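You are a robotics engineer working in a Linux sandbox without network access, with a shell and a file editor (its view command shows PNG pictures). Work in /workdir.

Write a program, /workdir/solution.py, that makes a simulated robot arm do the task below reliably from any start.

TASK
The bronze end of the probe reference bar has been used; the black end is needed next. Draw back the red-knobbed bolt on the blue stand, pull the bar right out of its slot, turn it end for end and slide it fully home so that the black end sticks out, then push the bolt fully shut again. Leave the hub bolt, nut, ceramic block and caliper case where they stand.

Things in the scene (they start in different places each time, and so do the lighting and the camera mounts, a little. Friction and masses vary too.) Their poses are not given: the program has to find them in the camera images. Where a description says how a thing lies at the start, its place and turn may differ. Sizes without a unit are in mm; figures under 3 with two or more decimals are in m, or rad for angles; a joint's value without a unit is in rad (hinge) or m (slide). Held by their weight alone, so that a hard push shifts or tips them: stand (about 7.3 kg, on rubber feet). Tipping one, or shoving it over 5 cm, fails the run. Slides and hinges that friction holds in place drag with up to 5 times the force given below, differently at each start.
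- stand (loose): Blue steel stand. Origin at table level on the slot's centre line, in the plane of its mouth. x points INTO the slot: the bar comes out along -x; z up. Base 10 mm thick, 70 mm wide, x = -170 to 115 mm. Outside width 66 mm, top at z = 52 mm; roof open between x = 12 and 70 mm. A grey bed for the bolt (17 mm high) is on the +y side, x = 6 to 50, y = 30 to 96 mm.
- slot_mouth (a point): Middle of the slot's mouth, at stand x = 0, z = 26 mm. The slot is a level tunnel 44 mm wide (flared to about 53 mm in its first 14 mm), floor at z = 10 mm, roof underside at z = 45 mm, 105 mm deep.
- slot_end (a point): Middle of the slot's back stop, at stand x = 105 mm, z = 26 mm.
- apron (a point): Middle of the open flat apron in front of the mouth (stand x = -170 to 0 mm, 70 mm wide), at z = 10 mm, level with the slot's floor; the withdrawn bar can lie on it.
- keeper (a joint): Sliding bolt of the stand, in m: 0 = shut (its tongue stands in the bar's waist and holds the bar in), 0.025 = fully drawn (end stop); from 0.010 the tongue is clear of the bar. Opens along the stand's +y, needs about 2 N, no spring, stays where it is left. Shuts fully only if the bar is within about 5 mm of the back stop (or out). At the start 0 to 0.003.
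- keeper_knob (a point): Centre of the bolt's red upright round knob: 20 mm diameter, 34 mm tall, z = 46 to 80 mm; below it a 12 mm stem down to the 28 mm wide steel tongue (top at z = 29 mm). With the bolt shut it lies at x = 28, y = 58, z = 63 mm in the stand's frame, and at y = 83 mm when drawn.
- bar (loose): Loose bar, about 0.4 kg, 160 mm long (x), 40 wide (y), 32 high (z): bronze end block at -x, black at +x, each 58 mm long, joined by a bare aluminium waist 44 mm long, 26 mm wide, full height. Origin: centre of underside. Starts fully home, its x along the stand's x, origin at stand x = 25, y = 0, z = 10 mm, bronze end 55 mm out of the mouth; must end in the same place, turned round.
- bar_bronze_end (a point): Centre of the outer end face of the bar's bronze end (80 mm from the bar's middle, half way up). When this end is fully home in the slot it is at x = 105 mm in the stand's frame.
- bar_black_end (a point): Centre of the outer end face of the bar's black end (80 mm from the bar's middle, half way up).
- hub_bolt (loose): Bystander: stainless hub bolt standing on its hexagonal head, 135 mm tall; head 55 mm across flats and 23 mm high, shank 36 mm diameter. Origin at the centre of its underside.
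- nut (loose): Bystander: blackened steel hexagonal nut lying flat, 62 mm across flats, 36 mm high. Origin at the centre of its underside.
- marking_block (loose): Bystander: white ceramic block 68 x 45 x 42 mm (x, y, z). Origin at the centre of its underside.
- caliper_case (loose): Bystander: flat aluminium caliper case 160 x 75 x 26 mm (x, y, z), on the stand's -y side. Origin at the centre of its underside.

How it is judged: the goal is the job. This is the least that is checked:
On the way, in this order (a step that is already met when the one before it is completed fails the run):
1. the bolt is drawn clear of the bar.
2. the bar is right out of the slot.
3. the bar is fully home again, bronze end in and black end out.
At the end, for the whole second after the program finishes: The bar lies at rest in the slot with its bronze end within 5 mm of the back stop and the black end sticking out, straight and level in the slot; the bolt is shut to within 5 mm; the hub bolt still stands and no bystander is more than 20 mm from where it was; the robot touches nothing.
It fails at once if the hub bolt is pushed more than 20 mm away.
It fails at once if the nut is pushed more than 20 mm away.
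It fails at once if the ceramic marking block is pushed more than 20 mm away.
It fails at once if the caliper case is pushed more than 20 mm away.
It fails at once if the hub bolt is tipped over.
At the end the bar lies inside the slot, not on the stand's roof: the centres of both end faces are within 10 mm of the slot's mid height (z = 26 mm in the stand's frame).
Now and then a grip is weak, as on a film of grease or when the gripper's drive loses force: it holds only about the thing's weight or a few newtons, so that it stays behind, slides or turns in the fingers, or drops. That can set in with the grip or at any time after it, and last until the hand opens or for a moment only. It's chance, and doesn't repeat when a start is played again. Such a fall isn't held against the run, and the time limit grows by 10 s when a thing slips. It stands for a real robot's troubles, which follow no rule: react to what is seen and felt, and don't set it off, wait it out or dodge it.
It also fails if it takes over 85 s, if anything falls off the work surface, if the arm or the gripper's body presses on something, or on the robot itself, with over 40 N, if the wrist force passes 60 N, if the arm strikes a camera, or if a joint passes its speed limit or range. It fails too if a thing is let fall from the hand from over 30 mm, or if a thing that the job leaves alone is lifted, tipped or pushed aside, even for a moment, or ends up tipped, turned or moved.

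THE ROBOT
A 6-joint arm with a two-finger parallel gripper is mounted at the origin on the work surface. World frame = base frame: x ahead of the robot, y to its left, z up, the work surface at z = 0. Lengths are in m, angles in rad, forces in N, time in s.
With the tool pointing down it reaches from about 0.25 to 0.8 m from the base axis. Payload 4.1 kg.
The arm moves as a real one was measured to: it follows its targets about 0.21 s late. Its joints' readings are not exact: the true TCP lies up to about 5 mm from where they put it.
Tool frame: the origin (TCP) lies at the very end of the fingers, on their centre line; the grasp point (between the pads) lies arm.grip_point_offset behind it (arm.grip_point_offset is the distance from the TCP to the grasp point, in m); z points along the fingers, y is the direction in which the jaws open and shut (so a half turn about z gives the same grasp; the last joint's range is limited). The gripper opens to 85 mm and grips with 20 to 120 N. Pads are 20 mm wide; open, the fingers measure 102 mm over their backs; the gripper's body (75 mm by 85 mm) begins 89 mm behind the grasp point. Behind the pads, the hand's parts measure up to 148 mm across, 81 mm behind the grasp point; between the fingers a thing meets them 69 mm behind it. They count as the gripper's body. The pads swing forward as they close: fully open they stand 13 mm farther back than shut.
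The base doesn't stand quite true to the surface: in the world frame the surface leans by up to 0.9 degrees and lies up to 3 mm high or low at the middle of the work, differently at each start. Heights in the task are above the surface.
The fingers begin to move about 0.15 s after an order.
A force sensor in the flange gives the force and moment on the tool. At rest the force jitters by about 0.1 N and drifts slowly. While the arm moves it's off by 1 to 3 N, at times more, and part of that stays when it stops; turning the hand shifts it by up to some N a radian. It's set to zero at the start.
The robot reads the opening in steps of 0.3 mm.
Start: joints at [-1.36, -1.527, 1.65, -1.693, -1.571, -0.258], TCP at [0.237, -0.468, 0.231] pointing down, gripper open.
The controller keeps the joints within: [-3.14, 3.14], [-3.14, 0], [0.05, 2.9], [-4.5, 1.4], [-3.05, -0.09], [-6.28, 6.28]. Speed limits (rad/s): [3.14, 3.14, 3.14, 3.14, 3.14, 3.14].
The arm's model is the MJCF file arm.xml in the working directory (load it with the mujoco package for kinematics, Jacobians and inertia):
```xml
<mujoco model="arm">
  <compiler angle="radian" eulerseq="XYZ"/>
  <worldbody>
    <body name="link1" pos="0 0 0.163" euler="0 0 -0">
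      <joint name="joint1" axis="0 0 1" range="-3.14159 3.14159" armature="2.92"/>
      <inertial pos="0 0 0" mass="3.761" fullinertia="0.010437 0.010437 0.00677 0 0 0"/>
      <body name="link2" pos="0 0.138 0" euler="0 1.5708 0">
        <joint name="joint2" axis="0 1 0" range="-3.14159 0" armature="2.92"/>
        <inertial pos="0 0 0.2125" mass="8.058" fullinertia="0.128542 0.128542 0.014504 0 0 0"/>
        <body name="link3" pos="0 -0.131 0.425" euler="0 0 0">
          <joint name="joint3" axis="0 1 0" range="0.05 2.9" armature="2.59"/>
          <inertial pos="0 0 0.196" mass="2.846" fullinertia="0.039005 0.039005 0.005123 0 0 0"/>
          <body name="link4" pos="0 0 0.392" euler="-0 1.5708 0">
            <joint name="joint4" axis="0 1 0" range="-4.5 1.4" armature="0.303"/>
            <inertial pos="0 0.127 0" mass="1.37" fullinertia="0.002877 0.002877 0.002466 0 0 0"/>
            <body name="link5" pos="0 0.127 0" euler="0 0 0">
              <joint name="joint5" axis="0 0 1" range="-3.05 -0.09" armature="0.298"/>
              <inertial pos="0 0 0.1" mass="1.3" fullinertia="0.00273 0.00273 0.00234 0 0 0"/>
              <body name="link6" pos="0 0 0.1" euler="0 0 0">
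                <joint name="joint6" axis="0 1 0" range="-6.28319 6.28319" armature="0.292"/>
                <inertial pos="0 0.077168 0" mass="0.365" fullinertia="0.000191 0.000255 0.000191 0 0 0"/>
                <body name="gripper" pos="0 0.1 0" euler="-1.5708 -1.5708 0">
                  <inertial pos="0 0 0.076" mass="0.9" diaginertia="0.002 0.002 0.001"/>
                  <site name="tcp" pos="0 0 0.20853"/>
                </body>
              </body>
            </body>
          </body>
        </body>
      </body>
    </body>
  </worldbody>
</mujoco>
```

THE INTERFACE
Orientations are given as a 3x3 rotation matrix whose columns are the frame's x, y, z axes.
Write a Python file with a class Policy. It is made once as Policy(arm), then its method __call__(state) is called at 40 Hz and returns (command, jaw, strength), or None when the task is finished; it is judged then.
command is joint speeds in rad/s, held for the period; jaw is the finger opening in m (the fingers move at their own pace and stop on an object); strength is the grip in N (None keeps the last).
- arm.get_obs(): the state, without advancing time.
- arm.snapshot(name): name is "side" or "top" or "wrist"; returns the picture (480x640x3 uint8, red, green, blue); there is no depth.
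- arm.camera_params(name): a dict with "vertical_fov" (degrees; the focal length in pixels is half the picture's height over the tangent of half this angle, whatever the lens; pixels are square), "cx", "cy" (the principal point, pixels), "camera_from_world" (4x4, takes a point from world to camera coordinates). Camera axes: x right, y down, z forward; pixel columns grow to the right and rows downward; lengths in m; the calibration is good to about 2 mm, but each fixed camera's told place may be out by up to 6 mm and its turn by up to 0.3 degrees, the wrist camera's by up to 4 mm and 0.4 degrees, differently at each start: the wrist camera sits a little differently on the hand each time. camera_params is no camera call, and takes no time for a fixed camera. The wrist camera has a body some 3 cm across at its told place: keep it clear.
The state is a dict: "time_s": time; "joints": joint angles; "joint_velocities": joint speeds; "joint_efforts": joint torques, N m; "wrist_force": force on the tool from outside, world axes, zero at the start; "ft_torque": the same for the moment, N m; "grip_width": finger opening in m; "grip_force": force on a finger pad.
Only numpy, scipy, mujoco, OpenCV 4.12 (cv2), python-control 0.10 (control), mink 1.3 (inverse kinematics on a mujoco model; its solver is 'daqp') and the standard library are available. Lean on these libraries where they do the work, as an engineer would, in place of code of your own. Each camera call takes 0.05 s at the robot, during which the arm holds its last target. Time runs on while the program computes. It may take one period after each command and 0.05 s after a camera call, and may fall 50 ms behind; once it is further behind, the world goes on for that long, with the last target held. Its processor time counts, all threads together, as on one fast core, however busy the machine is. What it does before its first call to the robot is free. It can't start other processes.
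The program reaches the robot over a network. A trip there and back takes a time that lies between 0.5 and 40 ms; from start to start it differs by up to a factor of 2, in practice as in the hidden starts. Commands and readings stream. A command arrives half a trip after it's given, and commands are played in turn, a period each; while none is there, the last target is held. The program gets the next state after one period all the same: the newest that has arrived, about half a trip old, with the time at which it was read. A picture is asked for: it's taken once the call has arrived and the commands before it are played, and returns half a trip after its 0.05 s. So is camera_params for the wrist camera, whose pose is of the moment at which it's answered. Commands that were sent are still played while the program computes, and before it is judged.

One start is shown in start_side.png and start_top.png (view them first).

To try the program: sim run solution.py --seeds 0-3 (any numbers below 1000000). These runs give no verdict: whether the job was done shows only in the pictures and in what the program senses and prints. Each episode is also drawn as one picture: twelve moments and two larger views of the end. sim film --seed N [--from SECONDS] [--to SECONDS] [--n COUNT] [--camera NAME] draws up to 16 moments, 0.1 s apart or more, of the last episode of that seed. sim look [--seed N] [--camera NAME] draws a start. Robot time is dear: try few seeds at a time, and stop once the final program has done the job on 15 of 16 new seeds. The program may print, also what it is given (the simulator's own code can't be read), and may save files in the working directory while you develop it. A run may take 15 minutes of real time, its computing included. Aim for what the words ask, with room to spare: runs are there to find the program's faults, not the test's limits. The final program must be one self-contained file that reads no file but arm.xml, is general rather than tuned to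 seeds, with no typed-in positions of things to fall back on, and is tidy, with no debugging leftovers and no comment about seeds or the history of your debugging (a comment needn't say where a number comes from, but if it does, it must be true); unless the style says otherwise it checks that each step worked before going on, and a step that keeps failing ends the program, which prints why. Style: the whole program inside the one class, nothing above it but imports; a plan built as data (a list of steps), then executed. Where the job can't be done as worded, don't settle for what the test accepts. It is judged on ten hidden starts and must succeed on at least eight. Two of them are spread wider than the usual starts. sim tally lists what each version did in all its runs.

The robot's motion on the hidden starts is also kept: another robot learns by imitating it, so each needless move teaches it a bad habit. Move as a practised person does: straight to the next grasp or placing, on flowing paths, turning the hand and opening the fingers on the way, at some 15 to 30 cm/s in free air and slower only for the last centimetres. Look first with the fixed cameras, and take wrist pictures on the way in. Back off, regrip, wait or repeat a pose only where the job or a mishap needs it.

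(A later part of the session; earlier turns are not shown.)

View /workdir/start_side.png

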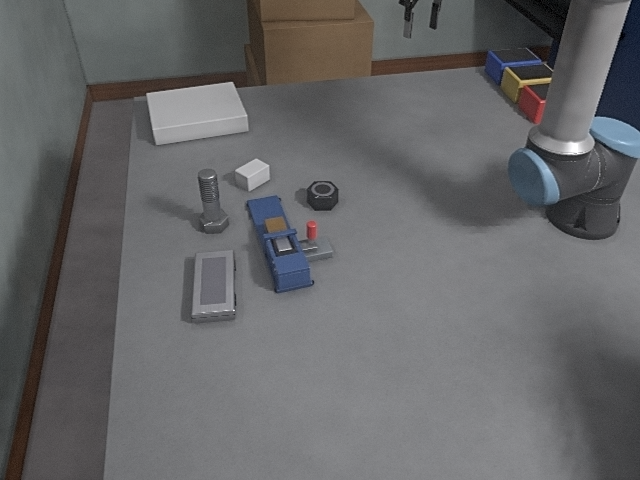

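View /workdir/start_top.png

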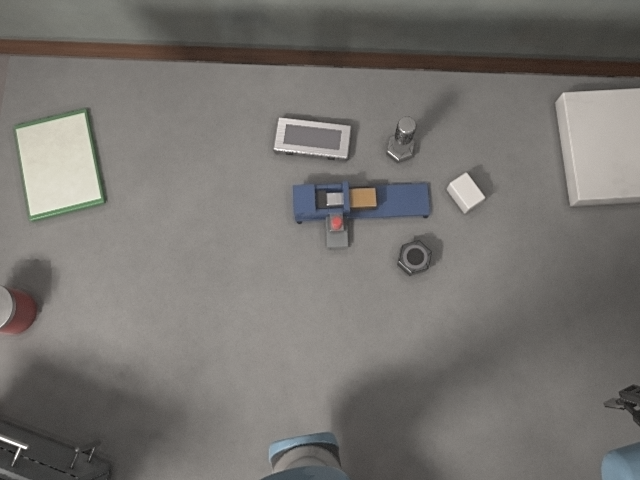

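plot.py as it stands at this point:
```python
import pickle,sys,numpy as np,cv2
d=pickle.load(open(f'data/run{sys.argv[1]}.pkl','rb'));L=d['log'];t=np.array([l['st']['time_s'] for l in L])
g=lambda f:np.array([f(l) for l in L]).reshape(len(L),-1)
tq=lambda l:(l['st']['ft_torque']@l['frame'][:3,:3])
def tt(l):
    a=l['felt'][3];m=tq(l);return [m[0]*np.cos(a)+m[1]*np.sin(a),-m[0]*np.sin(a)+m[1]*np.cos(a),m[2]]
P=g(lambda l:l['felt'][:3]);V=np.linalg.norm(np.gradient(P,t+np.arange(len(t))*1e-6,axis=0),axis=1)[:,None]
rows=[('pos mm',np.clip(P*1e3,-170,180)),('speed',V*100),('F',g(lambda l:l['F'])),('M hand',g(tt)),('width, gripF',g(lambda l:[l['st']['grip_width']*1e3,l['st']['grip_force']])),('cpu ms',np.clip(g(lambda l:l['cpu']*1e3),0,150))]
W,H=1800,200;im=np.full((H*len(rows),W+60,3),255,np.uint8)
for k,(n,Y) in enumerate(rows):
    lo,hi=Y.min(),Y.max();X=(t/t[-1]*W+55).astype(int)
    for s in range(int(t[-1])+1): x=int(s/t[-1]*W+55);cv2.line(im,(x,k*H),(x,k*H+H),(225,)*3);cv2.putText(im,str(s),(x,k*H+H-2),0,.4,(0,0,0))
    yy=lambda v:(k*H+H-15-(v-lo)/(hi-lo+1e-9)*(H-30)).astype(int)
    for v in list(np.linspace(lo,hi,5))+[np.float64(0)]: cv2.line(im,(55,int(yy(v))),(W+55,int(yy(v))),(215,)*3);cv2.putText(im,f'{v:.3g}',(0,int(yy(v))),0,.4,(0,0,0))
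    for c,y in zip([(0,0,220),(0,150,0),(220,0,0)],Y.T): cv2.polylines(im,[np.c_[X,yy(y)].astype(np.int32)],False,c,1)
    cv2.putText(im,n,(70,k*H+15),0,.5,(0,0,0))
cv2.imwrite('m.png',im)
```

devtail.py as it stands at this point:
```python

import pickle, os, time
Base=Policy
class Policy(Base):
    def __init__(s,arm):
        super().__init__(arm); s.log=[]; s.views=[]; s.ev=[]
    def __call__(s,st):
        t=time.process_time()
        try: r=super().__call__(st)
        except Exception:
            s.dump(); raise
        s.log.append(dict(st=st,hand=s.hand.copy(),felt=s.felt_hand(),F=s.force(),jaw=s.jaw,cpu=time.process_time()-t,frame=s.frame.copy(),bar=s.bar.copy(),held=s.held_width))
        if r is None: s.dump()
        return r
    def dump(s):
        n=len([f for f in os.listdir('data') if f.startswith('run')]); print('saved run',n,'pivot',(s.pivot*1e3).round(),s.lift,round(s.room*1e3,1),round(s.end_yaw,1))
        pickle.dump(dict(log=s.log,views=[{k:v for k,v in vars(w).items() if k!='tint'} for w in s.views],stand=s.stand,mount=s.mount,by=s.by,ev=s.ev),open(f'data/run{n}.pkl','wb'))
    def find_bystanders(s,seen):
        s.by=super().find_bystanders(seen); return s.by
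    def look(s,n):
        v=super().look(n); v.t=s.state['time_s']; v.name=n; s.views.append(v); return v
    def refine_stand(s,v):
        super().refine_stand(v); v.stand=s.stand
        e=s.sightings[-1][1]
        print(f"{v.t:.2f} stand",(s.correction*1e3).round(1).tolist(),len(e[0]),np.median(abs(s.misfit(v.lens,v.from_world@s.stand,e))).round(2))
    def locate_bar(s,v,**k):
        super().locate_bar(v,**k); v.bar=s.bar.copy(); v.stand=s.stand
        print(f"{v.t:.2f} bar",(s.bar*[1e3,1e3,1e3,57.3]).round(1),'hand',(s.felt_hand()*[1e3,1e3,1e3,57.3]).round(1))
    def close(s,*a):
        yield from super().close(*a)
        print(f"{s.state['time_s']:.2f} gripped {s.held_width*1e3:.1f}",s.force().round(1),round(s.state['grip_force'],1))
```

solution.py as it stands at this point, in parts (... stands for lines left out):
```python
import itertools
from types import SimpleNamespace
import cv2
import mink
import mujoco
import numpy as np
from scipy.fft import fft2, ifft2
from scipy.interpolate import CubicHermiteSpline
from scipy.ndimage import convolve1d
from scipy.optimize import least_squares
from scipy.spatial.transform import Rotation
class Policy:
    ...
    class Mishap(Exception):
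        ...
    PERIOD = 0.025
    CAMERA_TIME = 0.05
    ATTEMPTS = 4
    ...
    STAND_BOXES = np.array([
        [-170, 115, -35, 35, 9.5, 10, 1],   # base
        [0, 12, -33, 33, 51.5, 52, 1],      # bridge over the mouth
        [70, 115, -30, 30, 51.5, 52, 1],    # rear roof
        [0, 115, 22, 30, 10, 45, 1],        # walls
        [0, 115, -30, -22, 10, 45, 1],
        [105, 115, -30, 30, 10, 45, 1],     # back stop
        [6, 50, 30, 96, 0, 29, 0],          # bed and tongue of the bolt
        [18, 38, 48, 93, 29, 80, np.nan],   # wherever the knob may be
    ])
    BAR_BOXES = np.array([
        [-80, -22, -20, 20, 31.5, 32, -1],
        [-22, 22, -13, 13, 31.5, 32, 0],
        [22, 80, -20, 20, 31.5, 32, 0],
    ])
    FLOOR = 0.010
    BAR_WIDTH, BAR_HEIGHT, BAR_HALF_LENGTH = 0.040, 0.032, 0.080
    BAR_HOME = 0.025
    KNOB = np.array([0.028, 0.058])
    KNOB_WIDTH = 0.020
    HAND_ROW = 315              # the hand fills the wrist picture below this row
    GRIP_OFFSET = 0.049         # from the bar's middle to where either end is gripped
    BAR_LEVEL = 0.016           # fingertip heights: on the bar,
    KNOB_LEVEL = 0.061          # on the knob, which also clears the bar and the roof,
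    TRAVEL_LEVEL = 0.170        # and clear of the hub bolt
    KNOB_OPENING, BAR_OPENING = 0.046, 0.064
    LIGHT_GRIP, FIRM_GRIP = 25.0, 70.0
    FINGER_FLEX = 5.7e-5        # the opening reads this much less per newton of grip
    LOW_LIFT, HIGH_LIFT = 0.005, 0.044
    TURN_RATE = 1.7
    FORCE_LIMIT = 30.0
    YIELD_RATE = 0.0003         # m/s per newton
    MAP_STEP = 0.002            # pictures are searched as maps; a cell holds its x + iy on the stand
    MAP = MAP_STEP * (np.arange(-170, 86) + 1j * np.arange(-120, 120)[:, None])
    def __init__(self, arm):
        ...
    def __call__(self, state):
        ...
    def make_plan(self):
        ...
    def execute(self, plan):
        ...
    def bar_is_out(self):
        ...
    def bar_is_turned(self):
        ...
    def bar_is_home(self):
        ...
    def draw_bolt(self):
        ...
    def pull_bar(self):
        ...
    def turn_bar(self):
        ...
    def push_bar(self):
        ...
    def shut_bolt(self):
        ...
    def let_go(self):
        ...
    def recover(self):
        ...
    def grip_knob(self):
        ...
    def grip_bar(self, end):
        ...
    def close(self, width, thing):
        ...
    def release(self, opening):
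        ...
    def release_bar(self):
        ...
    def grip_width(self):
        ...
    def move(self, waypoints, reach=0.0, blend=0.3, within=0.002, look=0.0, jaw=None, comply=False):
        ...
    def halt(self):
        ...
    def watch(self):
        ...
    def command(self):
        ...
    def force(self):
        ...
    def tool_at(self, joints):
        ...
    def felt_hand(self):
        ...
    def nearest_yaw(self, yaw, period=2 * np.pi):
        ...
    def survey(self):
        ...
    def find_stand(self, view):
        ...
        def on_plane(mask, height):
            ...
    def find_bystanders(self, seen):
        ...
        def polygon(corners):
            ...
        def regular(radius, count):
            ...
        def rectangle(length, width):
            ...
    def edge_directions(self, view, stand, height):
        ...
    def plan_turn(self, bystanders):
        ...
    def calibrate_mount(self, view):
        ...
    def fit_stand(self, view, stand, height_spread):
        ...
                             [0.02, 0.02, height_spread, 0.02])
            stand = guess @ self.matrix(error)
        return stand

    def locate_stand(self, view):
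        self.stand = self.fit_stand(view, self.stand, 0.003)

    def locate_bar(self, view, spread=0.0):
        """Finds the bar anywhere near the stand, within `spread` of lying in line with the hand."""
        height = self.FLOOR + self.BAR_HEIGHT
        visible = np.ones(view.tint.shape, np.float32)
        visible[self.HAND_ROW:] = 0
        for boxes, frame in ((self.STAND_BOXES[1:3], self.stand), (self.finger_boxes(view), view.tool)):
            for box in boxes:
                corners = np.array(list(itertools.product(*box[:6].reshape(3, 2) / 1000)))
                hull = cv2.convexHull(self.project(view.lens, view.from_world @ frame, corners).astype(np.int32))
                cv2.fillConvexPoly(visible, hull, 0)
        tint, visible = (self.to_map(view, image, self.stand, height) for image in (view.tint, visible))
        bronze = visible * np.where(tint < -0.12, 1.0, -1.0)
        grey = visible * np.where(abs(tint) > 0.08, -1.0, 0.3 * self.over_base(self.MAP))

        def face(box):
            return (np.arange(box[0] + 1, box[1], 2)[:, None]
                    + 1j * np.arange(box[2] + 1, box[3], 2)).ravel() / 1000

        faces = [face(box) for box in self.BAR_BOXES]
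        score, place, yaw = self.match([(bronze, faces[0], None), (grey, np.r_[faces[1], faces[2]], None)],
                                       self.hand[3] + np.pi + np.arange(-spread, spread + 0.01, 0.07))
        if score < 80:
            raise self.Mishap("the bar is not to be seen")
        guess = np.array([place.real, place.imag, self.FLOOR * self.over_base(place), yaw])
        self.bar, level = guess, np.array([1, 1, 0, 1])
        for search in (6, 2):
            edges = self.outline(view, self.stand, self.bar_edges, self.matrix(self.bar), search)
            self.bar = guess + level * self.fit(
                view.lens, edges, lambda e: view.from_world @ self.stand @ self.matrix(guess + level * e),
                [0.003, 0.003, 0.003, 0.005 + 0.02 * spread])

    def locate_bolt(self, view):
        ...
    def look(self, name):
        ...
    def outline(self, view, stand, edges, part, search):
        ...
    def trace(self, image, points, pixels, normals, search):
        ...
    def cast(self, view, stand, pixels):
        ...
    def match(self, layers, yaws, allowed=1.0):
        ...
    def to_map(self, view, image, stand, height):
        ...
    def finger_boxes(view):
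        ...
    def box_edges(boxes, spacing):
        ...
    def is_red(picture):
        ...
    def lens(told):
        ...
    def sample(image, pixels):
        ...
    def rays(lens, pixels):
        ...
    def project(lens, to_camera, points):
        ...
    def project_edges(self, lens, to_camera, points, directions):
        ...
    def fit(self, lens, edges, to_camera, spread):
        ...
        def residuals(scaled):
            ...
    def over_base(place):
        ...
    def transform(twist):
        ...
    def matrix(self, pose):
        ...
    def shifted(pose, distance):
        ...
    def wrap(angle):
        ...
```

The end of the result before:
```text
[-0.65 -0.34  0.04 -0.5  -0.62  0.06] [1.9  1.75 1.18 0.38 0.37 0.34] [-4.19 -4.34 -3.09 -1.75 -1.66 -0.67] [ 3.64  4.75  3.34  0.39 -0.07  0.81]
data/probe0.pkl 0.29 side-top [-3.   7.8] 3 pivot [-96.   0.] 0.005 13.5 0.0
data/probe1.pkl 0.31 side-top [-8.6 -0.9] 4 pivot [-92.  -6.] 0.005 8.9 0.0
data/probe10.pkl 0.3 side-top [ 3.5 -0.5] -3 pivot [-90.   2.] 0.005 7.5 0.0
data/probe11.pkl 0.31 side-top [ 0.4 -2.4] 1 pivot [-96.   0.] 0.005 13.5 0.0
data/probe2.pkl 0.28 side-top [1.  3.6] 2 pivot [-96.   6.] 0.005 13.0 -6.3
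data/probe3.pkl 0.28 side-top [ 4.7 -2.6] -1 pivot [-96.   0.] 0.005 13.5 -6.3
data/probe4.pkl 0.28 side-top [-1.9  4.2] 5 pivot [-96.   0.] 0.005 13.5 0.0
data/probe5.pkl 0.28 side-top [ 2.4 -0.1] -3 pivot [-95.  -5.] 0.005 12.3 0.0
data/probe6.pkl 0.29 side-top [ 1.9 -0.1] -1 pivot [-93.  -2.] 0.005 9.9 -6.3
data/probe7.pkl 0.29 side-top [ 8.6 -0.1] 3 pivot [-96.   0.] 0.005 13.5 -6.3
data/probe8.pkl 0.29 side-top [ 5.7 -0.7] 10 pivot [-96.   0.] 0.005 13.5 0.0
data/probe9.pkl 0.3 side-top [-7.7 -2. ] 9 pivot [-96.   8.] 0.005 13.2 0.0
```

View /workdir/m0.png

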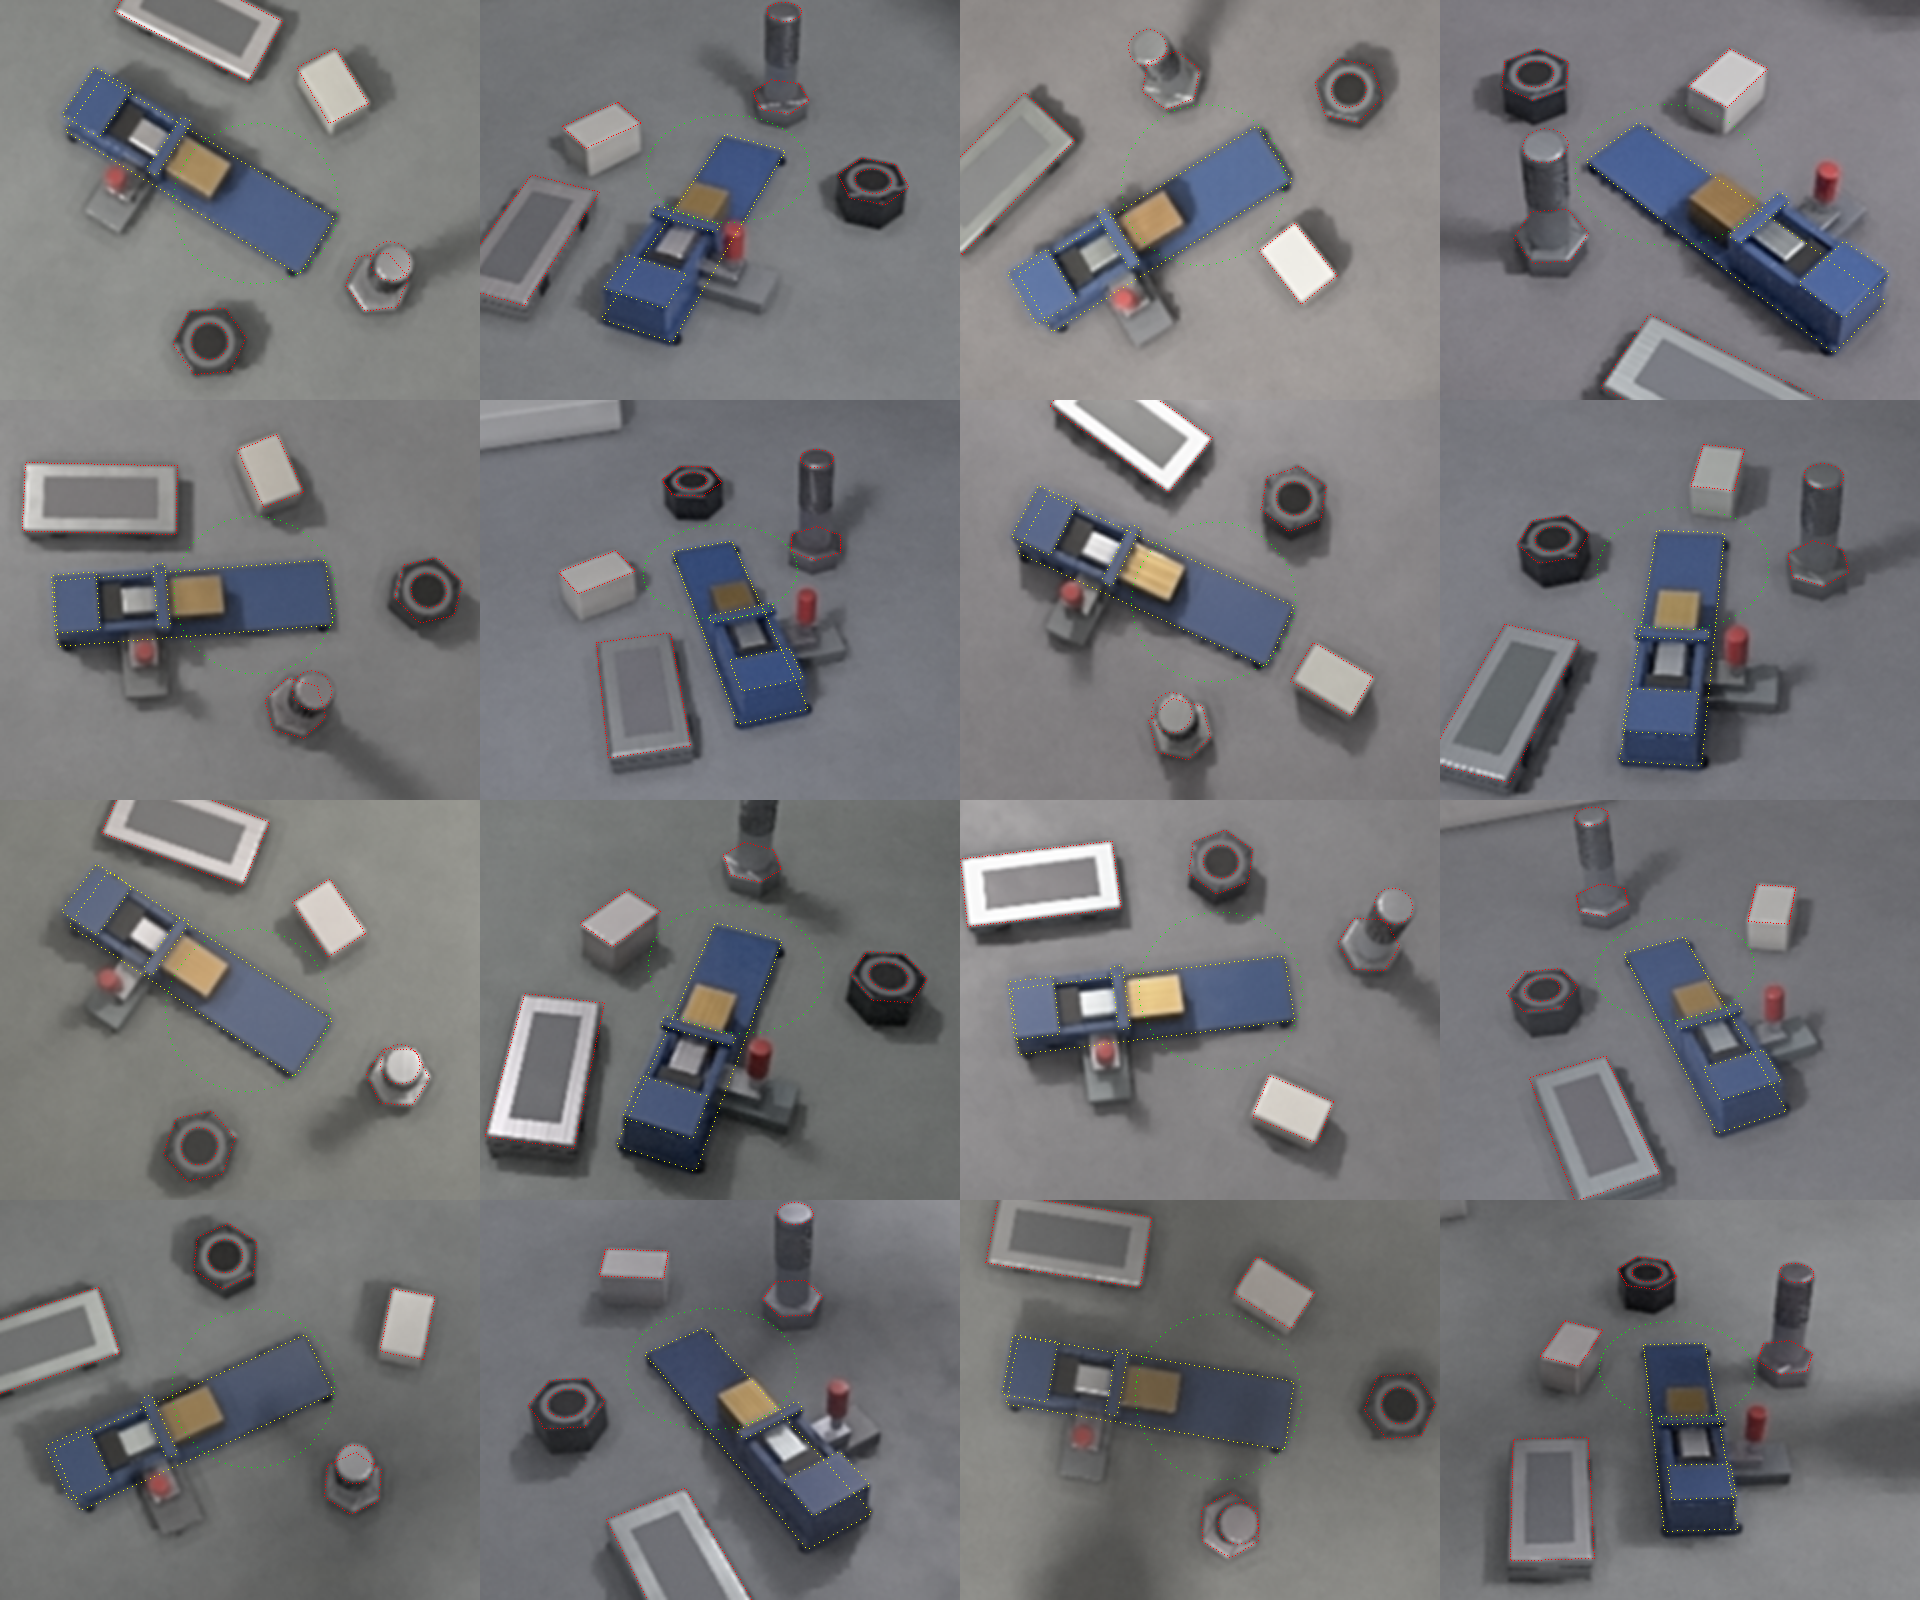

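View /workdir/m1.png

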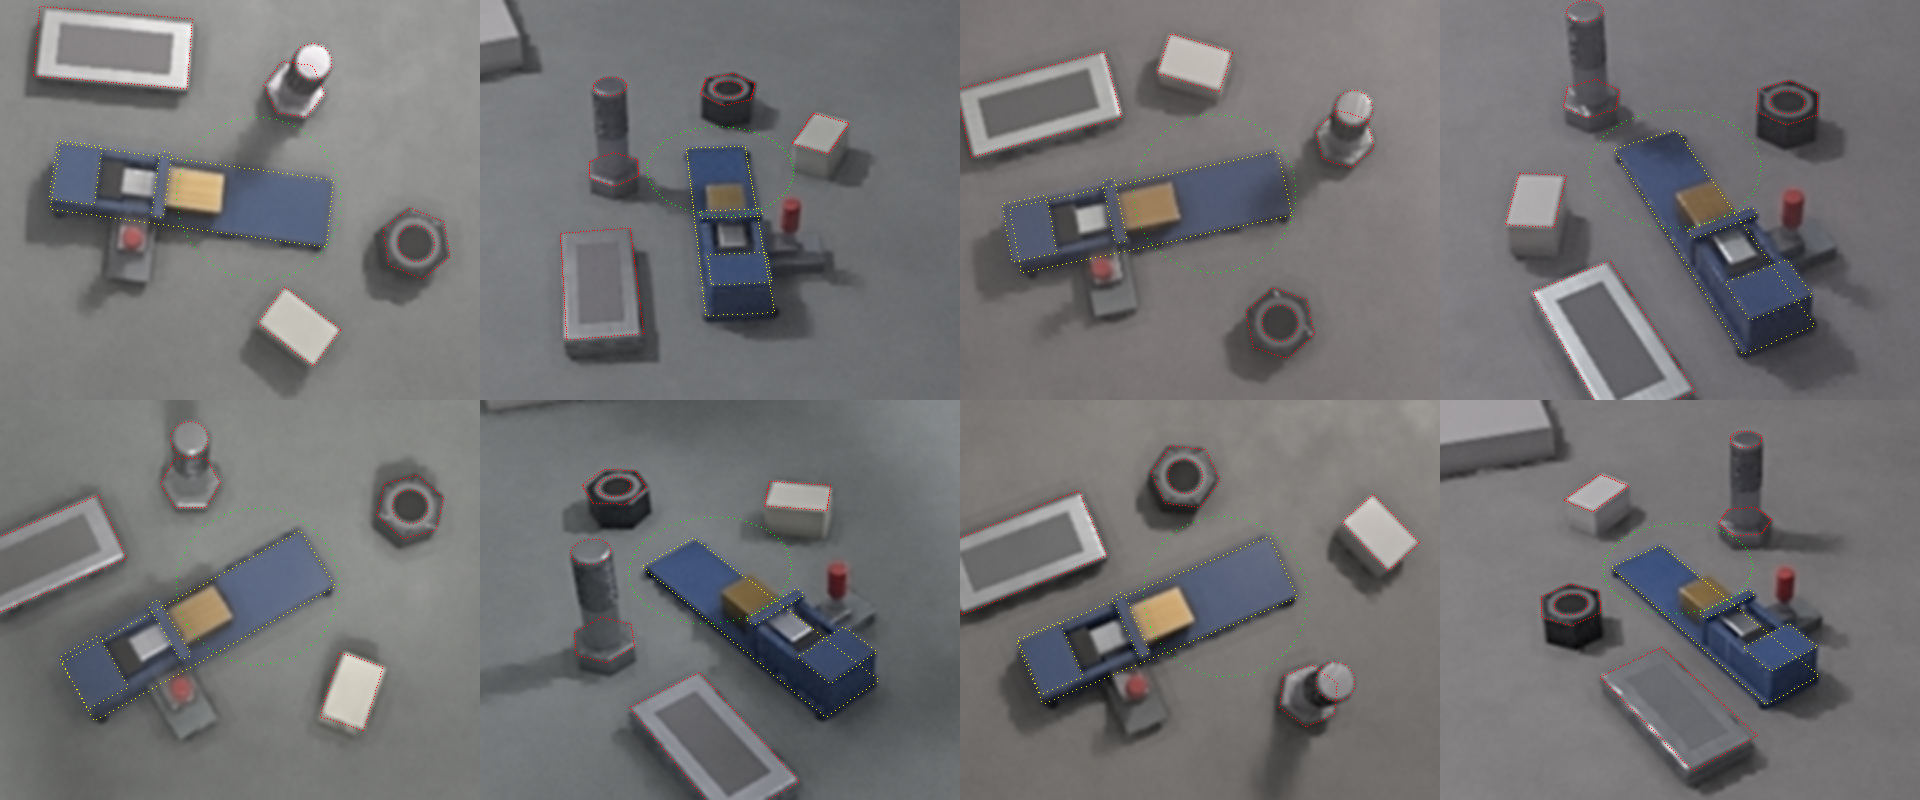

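```bash
cd /workdir; python - <<'E'
s=open('devtail.py').read()
i=s.index('    def refine_stand');j=s.index('    def locate_bar')
s=s[:i]+'''    def locate_stand(s,v):
        a=s.stand; super().locate_stand(v); v.stand=s.stand; D=np.linalg.inv(a)@s.stand
        print(f"{v.t:.2f} stand moved",(np.r_[D[:3,3],D[1,0]]*1e3).round(1).tolist())
'''+s[j:]
s=s.replace("!='tint'","not in('tint','chroma')").replace("(s.bar*[1e3,1e3,1e3,57.3]).round(1)","(s.bar*[1e3,1e3,1e3,57.3]).round(1).tolist()").replace("57.3]).round(1))","57.3]).round(1).tolist())")
open('devtail.py','w').write(s)
E
sed -i 's/^P=g(lambda l:l\[.felt.\]\[:3\]);V=.*/P=g(lambda l:l["felt"][:3]);import solution;pp=solution.Policy(None);V=g(lambda l:np.linalg.norm(pp.tool_at(l["st"]["joints"]+.01*l["st"]["joint_velocities"])[:3,3]-pp.tool_at(l["st"]["joints"])[:3,3])*100)/' plot.py
cat solution.py devtail.py > dev.py; sim run dev.py --seeds 1 | tee out.txt; python plot.py 1; cp $(grep -o '/workdir/pics/film.*png' out.txt) f.png
```

View /workdir/m.png

View /workdir/f.png

```text
seed 1: stopped at 19.29 s: the program stopped with an error, or used up its computing time (19.29 s, 0.17 s of it while the program computed)
  peaks (forces smoothed over 0.04 s; joint_speed as a share of its limit): {'wrist_N': 16.81, 'joint_speed': 0.59}
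  printed:
    Traceback (most recent call last):
      File "/workdir/dev.py", line 767, in __call__
        if r is None: s.dump()
                      ~~~~~~^^
      File "/workdir/dev.py", line 771, in dump
        pickle.dump(dict(log=s.log,views=[{k:v for k,v in vars(w).items() if knot in('tint','chroma')} for w in s.views],stand=s.stand,mount=s.mount,by=s.by,ev=s.ev),open(f'data/run{n}.pkl','wb'))
                                                                             ^^^^
    NameError: name 'knot' is not defined
    3.33 stand moved [-11.3, 1.4, -0.8, -9.7]
    4.76 gripped 19.1 [0.4 1.1 4.9] 26.4
    5.78 stand moved [-2.4, 1.1, 0.1, -4.5]
    7.71 gripped 40.1 [0.3 0.1 7.1] 26.1
    9.08 bar [-92.0, 1.8, 10.0, 360.0] hand [-139.8, 0.2, 17.0, 180.0]
    11.84 stand moved [0.7, -2.1, -5.2, 8.5]
    11.84 bar [-96.0, 3.5, 10.0, 179.3] hand [-44.8, 0.0, 17.3, 0.1]
    13.19 gripped 40.1 [ 1.5 -0.7  3.5] 26.0
    15.34 stand moved [-1.2, 1.4, -1.5, -0.2]
    15.34 bar [27.2, -1.3, 10.0, 180.3] hand [-22.6, 0.0, 17.0, -0.0]
    17.34 gripped 19.5 [-0.1  1.7  3.8] 27.2
    Done: the bar is seen -2.2 mm from the back stop and the bolt -0.3 mm from shut.
    saved run 1 pivot [-92.  -6.] 0.005 8.9 0.0
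seed 1 drawn, picture: /workdir/pics/film_16_1.png
1 run
Traceback (most recent call last):
  File "/workdir/plot.py", line 2, in <module>
    d=pickle.load(open(f'data/run{sys.argv[1]}.pkl','rb'));L=d['log'];t=np.array([l['st']['time_s'] for l in L])
                  ~~~~^^^^^^^^^^^^^^^^^^^^^^^^^^^^^^^^^^^
FileNotFoundError: [Errno 2] No such file or directory: 'data/run1.pkl'
```

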